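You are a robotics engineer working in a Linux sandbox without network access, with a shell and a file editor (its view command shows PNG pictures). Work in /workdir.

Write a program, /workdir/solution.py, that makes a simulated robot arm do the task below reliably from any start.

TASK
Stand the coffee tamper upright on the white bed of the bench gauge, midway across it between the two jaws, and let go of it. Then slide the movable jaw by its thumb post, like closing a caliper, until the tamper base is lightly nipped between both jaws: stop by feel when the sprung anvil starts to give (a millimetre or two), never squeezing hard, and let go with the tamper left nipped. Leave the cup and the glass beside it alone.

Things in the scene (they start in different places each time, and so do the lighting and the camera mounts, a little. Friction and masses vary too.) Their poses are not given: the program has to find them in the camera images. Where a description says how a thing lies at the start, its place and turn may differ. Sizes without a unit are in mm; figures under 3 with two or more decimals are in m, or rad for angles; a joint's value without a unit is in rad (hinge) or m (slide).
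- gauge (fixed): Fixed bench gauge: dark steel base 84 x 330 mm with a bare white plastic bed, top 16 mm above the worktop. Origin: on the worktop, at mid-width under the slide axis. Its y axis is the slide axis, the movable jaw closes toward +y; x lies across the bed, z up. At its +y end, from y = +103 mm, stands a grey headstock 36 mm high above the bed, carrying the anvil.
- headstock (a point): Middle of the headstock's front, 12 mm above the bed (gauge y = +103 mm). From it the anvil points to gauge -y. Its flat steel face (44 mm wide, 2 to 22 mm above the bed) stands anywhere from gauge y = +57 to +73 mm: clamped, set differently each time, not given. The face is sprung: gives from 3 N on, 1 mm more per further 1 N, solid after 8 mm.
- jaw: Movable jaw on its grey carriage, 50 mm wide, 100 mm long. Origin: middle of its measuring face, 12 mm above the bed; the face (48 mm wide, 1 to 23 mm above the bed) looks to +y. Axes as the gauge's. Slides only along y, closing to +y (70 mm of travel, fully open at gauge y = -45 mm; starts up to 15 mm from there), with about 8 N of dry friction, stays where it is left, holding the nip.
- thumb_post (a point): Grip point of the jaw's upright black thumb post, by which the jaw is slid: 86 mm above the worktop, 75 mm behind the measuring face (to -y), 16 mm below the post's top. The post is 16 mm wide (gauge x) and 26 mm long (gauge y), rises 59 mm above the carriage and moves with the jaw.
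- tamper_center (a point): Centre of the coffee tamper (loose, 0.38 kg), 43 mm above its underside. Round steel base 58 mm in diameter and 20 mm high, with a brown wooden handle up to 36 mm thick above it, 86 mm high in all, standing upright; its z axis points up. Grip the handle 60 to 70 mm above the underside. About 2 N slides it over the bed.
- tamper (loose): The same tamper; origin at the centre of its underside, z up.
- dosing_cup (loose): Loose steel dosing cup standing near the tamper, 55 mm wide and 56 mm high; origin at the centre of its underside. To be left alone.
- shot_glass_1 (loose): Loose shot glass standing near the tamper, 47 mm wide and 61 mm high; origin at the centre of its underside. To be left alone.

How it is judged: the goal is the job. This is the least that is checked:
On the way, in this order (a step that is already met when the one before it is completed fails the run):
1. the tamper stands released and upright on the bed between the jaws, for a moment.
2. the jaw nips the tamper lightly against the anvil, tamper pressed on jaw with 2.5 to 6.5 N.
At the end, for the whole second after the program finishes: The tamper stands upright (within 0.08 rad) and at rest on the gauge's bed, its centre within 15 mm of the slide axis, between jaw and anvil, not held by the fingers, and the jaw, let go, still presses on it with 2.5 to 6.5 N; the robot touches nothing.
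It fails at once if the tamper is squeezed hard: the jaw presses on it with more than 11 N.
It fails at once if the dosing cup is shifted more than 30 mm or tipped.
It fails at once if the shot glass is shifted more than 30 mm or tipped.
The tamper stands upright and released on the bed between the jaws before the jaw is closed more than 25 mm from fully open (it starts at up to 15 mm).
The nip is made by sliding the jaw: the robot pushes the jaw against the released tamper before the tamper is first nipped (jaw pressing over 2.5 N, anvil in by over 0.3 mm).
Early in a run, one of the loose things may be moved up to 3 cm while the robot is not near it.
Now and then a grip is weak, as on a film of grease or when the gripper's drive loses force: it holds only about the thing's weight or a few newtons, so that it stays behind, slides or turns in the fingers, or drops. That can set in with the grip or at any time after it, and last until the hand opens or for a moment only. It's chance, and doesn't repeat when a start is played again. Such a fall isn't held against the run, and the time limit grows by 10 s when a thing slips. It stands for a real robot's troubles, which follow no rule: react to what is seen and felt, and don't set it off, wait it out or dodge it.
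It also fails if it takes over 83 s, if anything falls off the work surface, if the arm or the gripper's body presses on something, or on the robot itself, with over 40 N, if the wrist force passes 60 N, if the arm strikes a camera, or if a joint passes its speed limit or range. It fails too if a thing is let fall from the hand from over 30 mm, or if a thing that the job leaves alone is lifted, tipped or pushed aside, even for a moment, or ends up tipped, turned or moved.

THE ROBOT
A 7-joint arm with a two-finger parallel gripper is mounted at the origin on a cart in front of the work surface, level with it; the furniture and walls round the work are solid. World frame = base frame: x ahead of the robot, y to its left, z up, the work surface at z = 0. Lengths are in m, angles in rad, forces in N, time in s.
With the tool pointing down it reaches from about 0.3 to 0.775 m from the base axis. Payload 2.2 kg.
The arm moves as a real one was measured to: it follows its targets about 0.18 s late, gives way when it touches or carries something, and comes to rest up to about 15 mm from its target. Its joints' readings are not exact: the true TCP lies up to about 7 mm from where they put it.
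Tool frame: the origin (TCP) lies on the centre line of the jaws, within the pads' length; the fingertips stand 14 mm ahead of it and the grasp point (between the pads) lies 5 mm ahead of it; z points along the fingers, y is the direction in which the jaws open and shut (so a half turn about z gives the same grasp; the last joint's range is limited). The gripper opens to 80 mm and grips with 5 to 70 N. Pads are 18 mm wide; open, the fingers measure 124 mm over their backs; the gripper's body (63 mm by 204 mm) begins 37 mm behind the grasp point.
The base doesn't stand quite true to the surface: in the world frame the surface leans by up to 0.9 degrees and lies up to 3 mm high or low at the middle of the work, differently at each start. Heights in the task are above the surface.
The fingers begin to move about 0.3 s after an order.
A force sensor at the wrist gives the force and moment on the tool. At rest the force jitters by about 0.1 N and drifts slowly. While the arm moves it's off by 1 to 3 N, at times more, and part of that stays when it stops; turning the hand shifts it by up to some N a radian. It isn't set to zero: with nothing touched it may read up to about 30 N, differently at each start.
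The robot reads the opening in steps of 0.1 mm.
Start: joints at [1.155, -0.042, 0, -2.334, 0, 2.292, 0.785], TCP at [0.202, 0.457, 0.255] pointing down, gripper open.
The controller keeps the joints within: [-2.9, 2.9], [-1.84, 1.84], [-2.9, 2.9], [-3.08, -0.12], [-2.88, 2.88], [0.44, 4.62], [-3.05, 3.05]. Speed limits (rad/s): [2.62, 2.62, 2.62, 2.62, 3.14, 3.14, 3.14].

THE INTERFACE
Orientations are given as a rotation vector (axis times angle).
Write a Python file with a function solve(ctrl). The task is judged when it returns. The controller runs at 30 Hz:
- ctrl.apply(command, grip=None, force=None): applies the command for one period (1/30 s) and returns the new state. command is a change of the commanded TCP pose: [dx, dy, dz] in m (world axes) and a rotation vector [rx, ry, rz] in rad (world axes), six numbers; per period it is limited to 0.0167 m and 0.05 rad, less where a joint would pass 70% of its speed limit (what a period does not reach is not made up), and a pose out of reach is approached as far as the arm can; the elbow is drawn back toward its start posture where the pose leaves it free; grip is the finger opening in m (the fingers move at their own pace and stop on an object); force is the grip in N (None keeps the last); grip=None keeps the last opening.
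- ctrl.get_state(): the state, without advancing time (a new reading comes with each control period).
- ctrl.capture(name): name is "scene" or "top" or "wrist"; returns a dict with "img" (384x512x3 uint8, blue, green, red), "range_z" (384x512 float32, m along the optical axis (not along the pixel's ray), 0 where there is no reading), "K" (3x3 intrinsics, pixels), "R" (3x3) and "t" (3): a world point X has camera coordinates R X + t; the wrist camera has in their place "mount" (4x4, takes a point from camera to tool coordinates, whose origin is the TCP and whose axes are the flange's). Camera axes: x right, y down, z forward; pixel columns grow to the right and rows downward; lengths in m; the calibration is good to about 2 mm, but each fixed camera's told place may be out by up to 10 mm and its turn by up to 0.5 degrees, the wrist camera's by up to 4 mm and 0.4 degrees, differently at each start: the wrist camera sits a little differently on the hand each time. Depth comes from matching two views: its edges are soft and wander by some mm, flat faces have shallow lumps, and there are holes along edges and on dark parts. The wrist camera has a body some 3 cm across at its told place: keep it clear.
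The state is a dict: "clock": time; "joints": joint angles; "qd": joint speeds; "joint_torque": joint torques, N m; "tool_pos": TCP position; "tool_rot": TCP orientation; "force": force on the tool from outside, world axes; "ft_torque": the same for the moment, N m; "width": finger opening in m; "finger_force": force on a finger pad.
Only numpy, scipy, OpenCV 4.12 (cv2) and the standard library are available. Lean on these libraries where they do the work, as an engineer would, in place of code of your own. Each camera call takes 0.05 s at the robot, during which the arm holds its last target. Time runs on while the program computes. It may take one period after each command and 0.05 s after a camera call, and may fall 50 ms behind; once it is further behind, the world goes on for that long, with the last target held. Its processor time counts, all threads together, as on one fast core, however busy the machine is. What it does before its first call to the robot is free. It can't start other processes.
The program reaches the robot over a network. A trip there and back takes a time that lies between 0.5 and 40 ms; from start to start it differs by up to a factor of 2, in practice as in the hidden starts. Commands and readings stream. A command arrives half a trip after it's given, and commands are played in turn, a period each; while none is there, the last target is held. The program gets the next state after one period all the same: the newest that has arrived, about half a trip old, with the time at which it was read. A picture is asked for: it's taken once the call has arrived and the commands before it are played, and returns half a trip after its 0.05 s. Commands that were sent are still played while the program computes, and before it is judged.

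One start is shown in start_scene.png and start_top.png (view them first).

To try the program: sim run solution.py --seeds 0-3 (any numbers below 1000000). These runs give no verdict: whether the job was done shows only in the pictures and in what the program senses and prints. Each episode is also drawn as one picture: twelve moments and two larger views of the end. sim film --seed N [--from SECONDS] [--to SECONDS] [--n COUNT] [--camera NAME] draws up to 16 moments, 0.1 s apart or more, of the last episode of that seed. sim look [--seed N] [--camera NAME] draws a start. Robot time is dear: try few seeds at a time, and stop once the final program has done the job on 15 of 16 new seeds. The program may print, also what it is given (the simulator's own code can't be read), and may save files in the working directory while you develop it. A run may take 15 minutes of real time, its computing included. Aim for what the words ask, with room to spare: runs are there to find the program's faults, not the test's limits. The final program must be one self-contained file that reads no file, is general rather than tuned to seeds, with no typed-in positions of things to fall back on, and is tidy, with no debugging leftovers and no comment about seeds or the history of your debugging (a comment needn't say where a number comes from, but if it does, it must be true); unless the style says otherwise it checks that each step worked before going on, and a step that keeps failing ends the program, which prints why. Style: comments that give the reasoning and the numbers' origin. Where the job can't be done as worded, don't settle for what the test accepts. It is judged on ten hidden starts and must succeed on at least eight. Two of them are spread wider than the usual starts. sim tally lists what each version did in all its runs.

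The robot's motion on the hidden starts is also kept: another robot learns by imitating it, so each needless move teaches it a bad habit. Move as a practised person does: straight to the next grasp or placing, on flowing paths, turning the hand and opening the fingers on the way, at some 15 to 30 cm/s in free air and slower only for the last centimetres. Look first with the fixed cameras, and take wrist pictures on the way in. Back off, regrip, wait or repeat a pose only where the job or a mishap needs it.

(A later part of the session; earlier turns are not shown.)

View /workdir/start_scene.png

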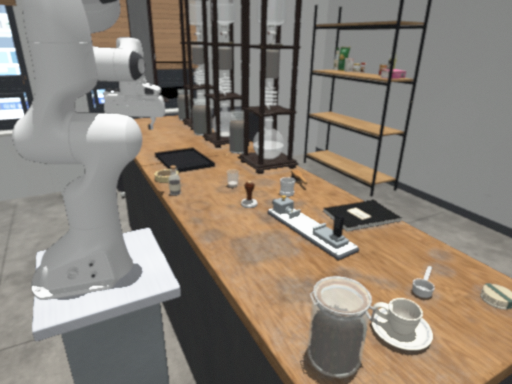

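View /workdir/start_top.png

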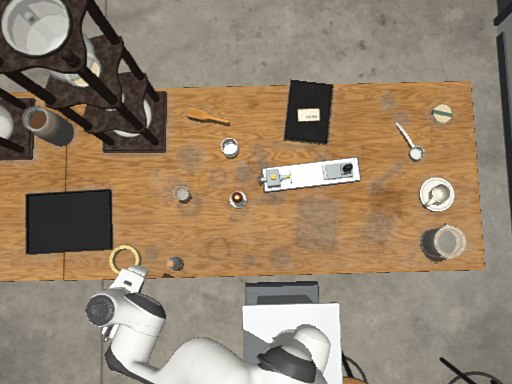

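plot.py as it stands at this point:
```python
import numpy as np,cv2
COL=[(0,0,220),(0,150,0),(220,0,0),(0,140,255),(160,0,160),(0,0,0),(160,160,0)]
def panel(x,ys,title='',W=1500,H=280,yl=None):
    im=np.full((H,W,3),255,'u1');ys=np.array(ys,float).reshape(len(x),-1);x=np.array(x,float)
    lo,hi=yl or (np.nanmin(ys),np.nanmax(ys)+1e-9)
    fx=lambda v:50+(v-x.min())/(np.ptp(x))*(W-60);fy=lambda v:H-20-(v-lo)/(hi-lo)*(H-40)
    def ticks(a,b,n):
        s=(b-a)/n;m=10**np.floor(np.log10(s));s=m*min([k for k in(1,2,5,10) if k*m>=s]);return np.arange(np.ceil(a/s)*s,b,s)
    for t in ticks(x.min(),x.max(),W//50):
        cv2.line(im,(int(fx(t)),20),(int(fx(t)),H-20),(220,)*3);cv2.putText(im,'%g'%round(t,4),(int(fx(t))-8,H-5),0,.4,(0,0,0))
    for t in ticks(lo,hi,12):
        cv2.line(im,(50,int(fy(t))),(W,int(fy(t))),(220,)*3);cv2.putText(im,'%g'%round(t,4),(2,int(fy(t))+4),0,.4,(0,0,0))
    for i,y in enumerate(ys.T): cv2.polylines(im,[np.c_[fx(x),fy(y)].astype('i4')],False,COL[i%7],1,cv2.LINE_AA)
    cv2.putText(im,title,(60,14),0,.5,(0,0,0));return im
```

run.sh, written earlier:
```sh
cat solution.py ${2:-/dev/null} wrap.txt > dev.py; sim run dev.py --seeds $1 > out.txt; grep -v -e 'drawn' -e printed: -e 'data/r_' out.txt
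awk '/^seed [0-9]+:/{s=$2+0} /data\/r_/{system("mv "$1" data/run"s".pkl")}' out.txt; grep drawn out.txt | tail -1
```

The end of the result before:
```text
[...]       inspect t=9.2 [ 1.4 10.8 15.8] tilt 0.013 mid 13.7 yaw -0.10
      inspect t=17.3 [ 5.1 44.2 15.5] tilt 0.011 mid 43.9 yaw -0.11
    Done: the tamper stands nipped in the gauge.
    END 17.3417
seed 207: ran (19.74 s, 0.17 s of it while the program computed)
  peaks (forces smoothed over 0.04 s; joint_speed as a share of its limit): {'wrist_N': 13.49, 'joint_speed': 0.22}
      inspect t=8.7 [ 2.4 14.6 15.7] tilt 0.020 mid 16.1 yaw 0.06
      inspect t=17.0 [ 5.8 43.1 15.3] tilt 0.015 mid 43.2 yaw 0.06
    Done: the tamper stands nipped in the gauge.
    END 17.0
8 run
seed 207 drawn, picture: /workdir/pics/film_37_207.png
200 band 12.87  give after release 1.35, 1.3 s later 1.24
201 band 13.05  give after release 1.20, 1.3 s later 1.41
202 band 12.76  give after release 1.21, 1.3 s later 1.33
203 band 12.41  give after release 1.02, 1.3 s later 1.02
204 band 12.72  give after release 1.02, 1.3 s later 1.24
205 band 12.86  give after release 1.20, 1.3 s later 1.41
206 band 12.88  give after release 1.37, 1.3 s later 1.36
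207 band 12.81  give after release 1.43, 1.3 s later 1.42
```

```bash
cd /workdir; cat > chk.py <<'E'
import pickle,sys
from plot import *
rows=[]
for s in sys.argv[1:]:
    log,pics,n,gs=pickle.load(open(f'data/run{s}.pkl','rb'));A=lambda k:np.array([l[k] for l in log]);t=A('clock');c=pics[0][1]
    cr=lambda i:cv2.resize(i[120:270,150:300],(240,240),interpolation=cv2.INTER_CUBIC)
    rows.append(np.hstack([cr(c['img']),cr(c['end']),cv2.resize(pics[3][1]['img'],(320,240)),panel(t,np.c_[A('force')-A('force')[0],A('width')*100,A('finger_force')/10,A('tool_pos')[:,2]*100,A('ref')[:,3]*10],s,W=850,H=240)]))
cv2.imwrite('a.png',np.vstack(rows))
E
python chk.py $(seq 200 207)
```

View /workdir/a.png

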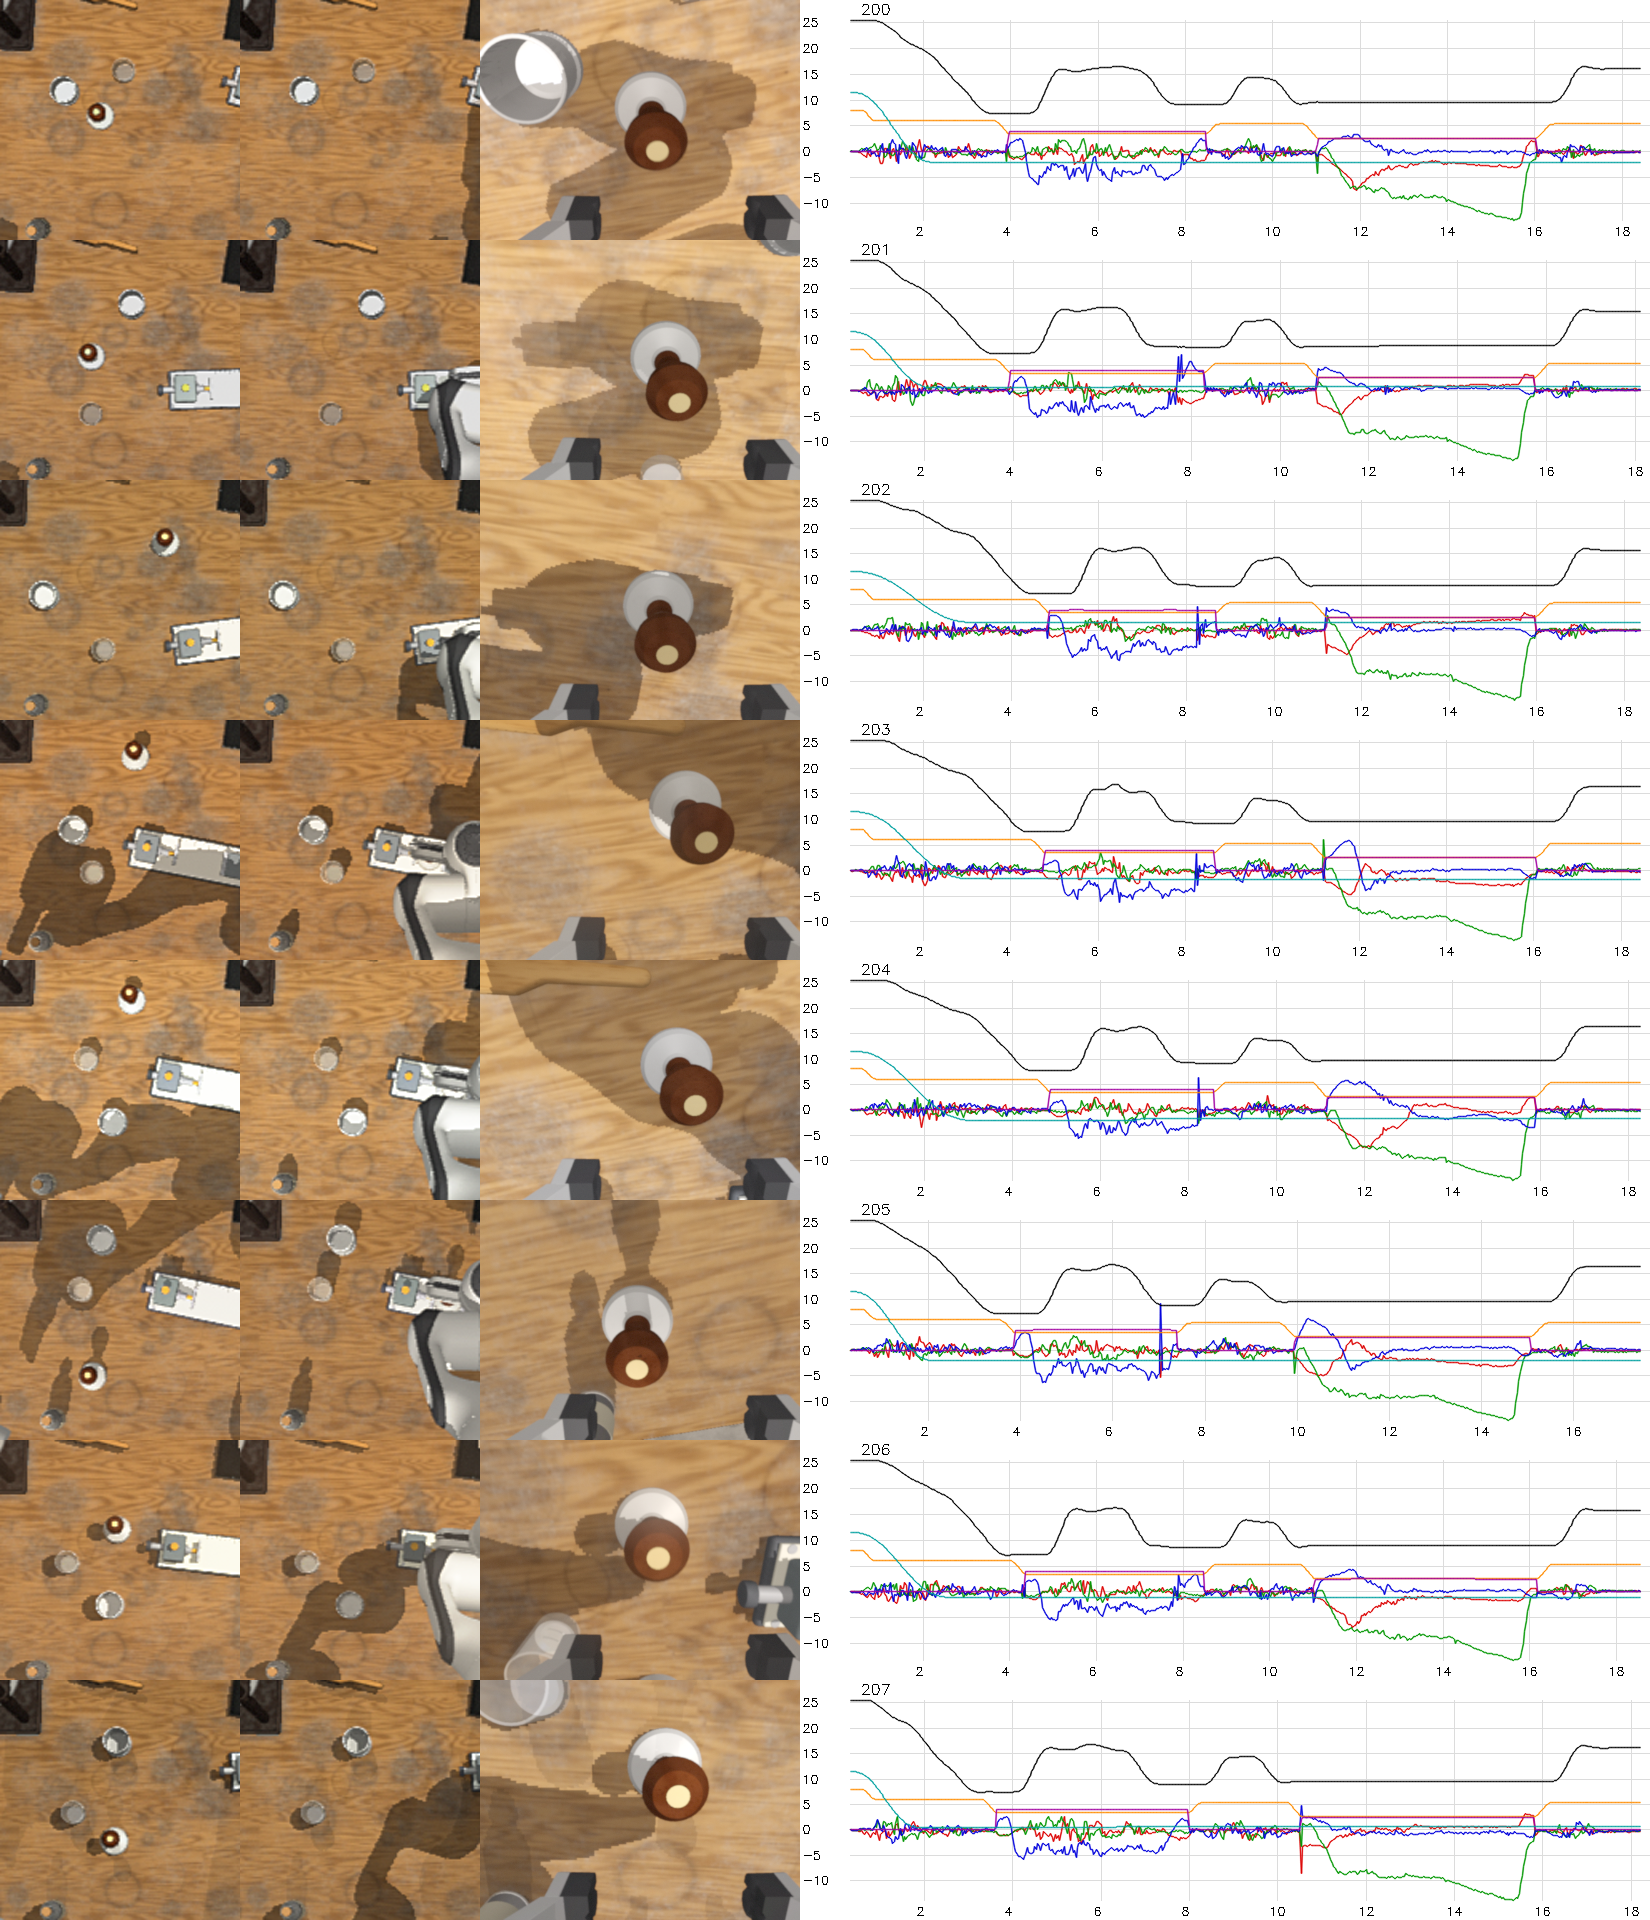

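```bash
cd /workdir; sh run.sh 208-211 | grep -v -e AUDIT -e 'final look'; python audit.py $(seq 208 211); python chk.py $(seq 208 211); sim run solution.py --seeds 212-215 | tee o2.txt
python - <<'E'
import cv2,re,numpy as np
f=re.findall(r'/workdir/pics/\S+png',open('/workdir/o2.txt').read())
cv2.imwrite('/workdir/b.png',np.vstack([np.hstack([np.vstack([i[:225,:300],i[450:675,900:]]),i[675:1125]]) for i in map(cv2.imread,f)]))
E
```

View /workdir/a.png

View /workdir/b.png

```text
seed 208: ran (20.17 s, 0.17 s of it while the program computed)
  peaks (forces smoothed over 0.04 s; joint_speed as a share of its limit): {'wrist_N': 13.44, 'joint_speed': 0.45}
      inspect t=9.4 [-2.7 16.5 15.9] tilt 0.010 mid 18.9 yaw 0.04
      inspect t=17.4 [-5.4 45.  15.9] tilt 0.001 mid 45.1 yaw 0.04
    Done: the tamper stands nipped in the gauge.
    END 17.4333
seed 209: ran (19.6 s, 0.17 s of it while the program computed)
  peaks (forces smoothed over 0.04 s; joint_speed as a share of its limit): {'wrist_N': 13.37, 'joint_speed': 0.32}
      inspect t=9.0 [-0.1 10.7 15.7] tilt 0.017 mid 12.5 yaw -0.33
      inspect t=16.9 [ 2.9 30.3 15.4] tilt 0.011 mid 30.5 yaw -0.33
    Done: the tamper stands nipped in the gauge.
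    END 16.875
seed 210: ran (20.11 s, 0.17 s of it while the program computed)
  peaks (forces smoothed over 0.04 s; joint_speed as a share of its limit): {'wrist_N': 13.54, 'joint_speed': 0.3}
      inspect t=9.9 [ 1.8  6.6 16.1] tilt 0.015 mid 10.1 yaw 0.10
      inspect t=17.4 [ 1.6 28.3 15.8] tilt 0.009 mid 27.8 yaw 0.10
    Done: the tamper stands nipped in the gauge.
    END 17.375
seed 211: ran (19.88 s, 0.17 s of it while the program computed)
  peaks (forces smoothed over 0.04 s; joint_speed as a share of its limit): {'wrist_N': 13.31, 'joint_speed': 0.2}
      inspect t=9.4 [ 1.9 12.6 15.8] tilt 0.014 mid 15.8 yaw 0.11
      inspect t=17.1 [ 3.7 32.9 15.6] tilt 0.008 mid 33.2 yaw 0.11
    Done: the tamper stands nipped in the gauge.
    END 17.15
4 run
seed 211 drawn, picture: /workdir/pics/film_41_211.png
208 band 12.91  give after release 1.11, 1.3 s later 1.30
209 band 12.33  give after release 0.83, 1.3 s later 1.01
210 band 12.56  give after release 1.48, 1.3 s later 1.36
211 band 12.74  give after release 1.33, 1.3 s later 1.28
seed 212: ran (18.32 s, 0.14 s of it while the program computed)
  peaks (forces smoothed over 0.04 s; joint_speed as a share of its limit): {'wrist_N': 13.62, 'joint_speed': 0.22}
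  printed:
    Done: the tamper stands nipped in the gauge.
seed 213: ran (18.51 s, 0.15 s of it while the program computed)
  peaks (forces smoothed over 0.04 s; joint_speed as a share of its limit): {'wrist_N': 13.55, 'joint_speed': 0.36}
  printed:
    Done: the tamper stands nipped in the gauge.
seed 214: ran (18.87 s, 0.15 s of it while the program computed)
  peaks (forces smoothed over 0.04 s; joint_speed as a share of its limit): {'wrist_N': 13.59, 'joint_speed': 0.27}
  printed:
    Done: the tamper stands nipped in the gauge.
seed 215: ran (18.24 s, 0.15 s of it while the program computed)
  peaks (forces smoothed over 0.04 s; joint_speed as a share of its limit): {'wrist_N': 13.53, 'joint_speed': 0.24}
  printed:
    Done: the tamper stands nipped in the gauge.
seed 212 drawn, picture: /workdir/pics/film_45_212.png
seed 213 drawn, picture: /workdir/pics/film_45_213.png
seed 214 drawn, picture: /workdir/pics/film_45_214.png
seed 215 drawn, picture: /workdir/pics/film_45_215.png
4 run
```

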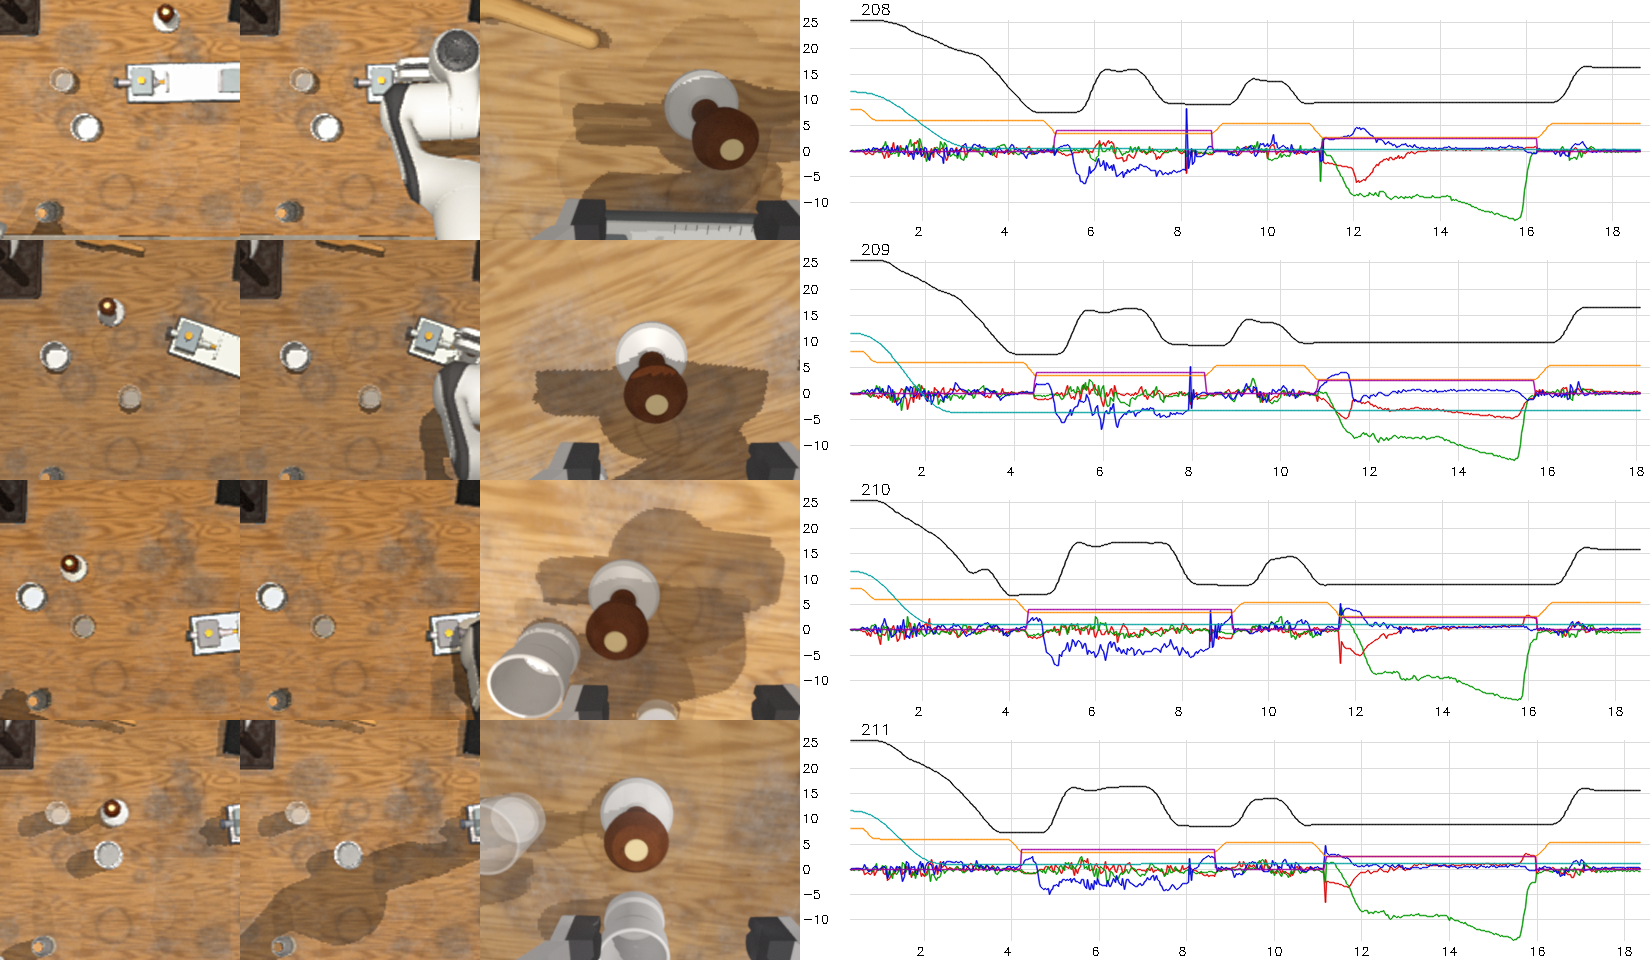

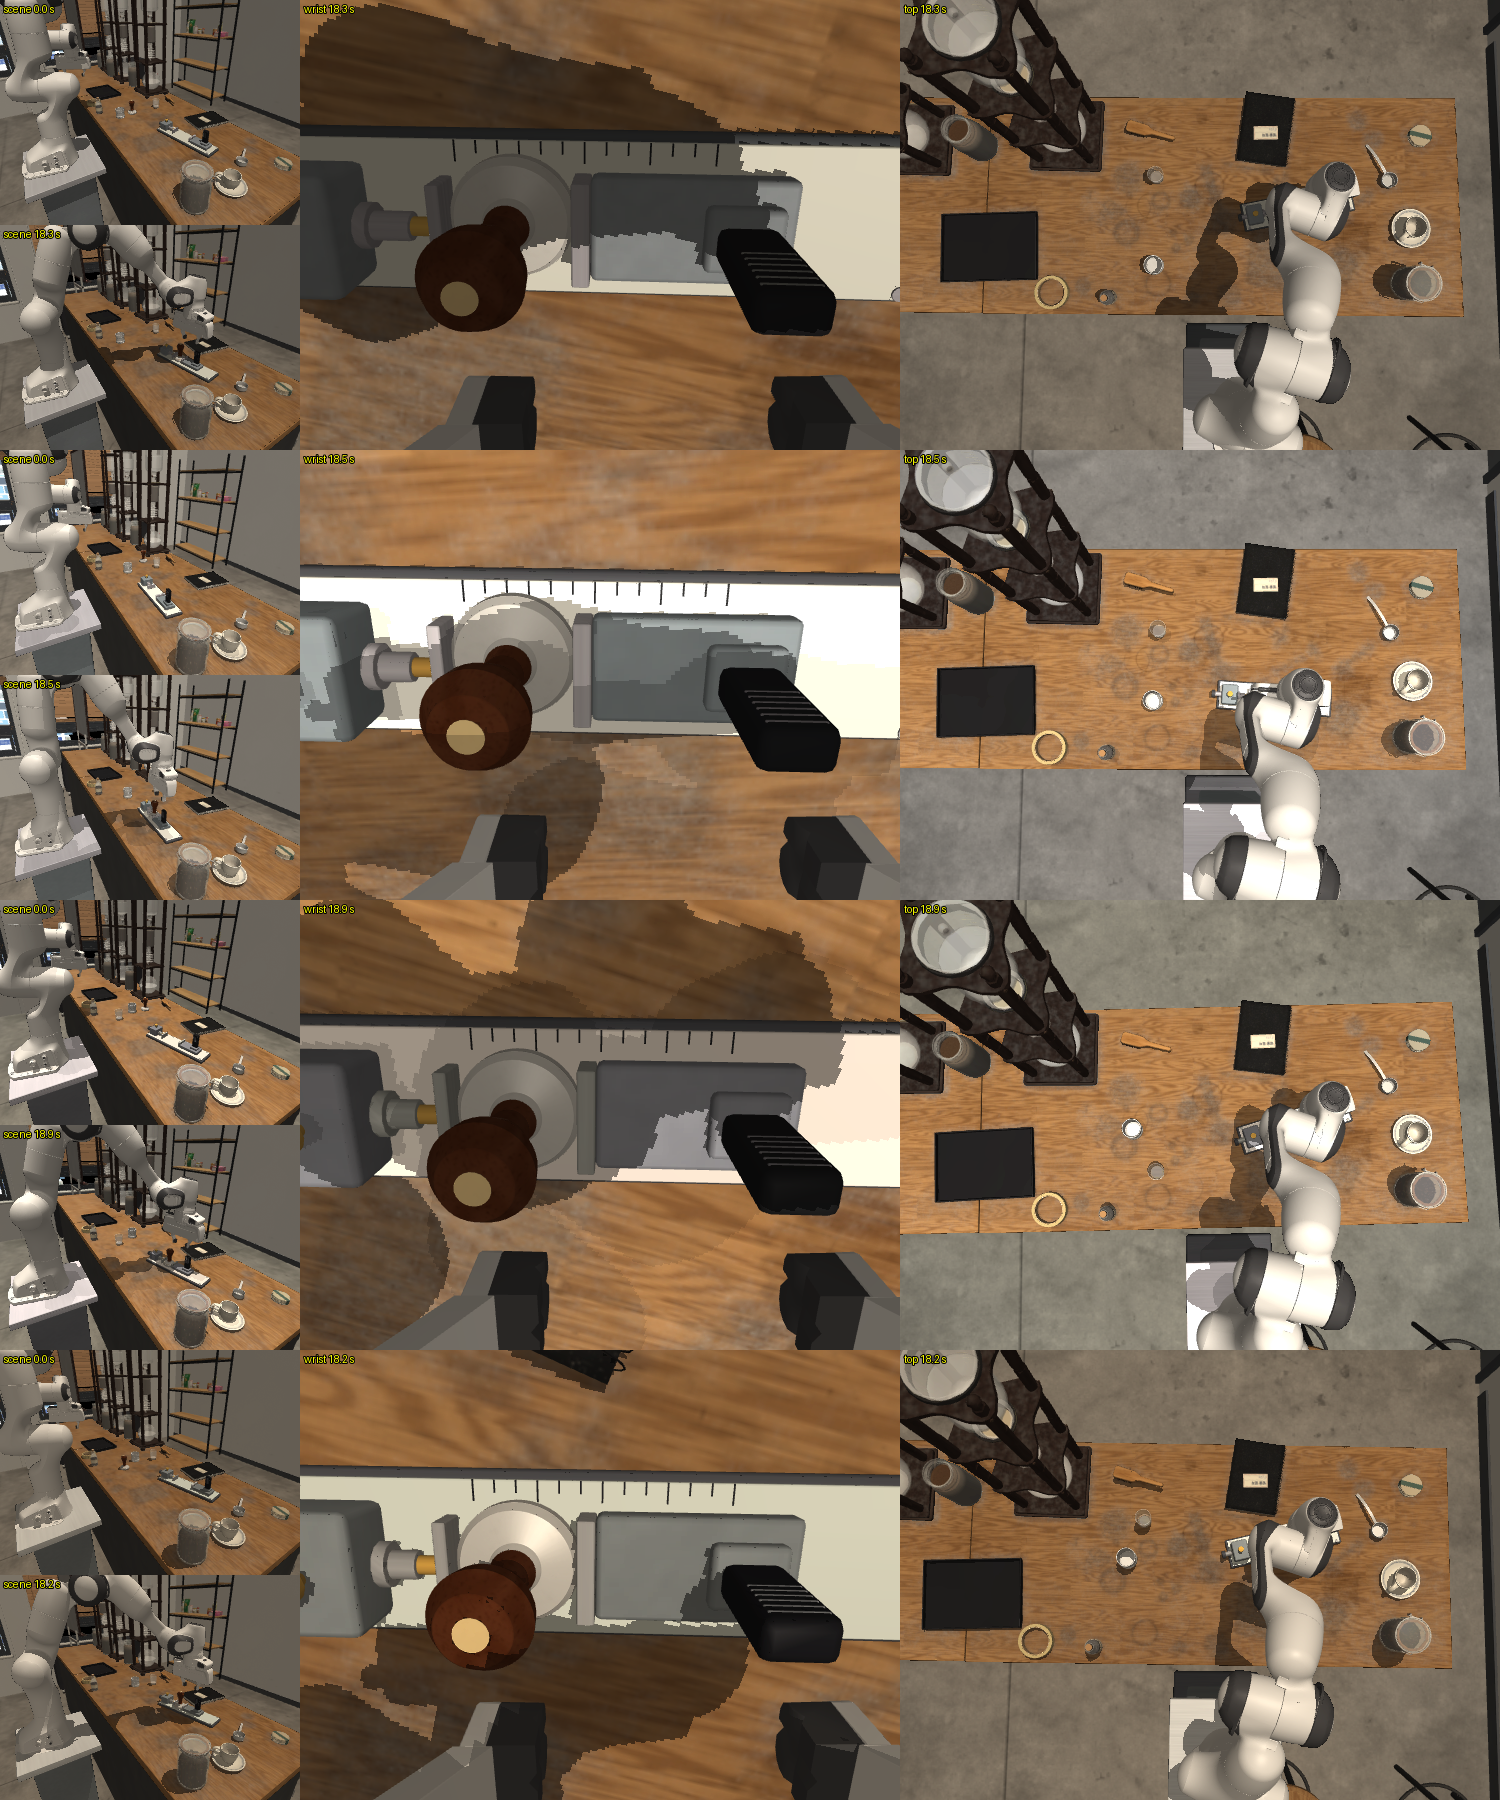

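```bash
cd /workdir; sim tally; grep -n -i -E 'seed|pickle|open\(|print\(|note' solution.py; python -m py_compile solution.py && echo ok
```

```text
version 1, cap.py: 8 runs, on seeds 0-7; peak wrist force 0 N, highest fall 0 mm, largest shift of a thing to be left alone 0 mm
version 2, ex1.py: 2 runs, on seeds 0-1; peak wrist force 1 N, highest fall 0 mm, largest shift of a thing to be left alone 0 mm
version 3, dev.py: 3 runs, on seeds 0-2; peak wrist force 14 N, highest fall 0 mm, largest shift of a thing to be left alone 0 mm
version 4, dev.py: 4 runs, on seeds 3-6; peak wrist force 14 N, highest fall 0 mm, largest shift of a thing to be left alone 0 mm
version 5, dev.py: 4 runs, on seeds 7-10; peak wrist force 14 N, highest fall 55 mm, largest shift of a thing to be left alone 0 mm
version 6, dev.py: 2 runs, on seeds 11-12; peak wrist force 7 N, highest fall 0 mm, largest shift of a thing to be left alone 0 mm
version 7, dev.py: 2 runs, on seeds 11-12; peak wrist force 14 N, highest fall 0 mm, largest shift of a thing to be left alone 0 mm
version 8, dev.py: 4 runs, on seeds 100-103; peak wrist force 14 N, highest fall 0 mm, largest shift of a thing to be left alone 0 mm
version 9, dev.py: 12 runs, on seeds 200-211; peak wrist force 14 N, highest fall 0 mm, largest shift of a thing to be left alone 0 mm
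version 10, solution.py as it stands: 4 runs, on seeds 212-215; peak wrist force 14 N, highest fall 0 mm, largest shift of a thing to be left alone 0 mm
760:            print(f"{name}, try {tried}: {mishap}")
770:        print(f"Stopped: {mishap}")
772:        print("Done: the tamper stands nipped in the gauge.")
ok
```

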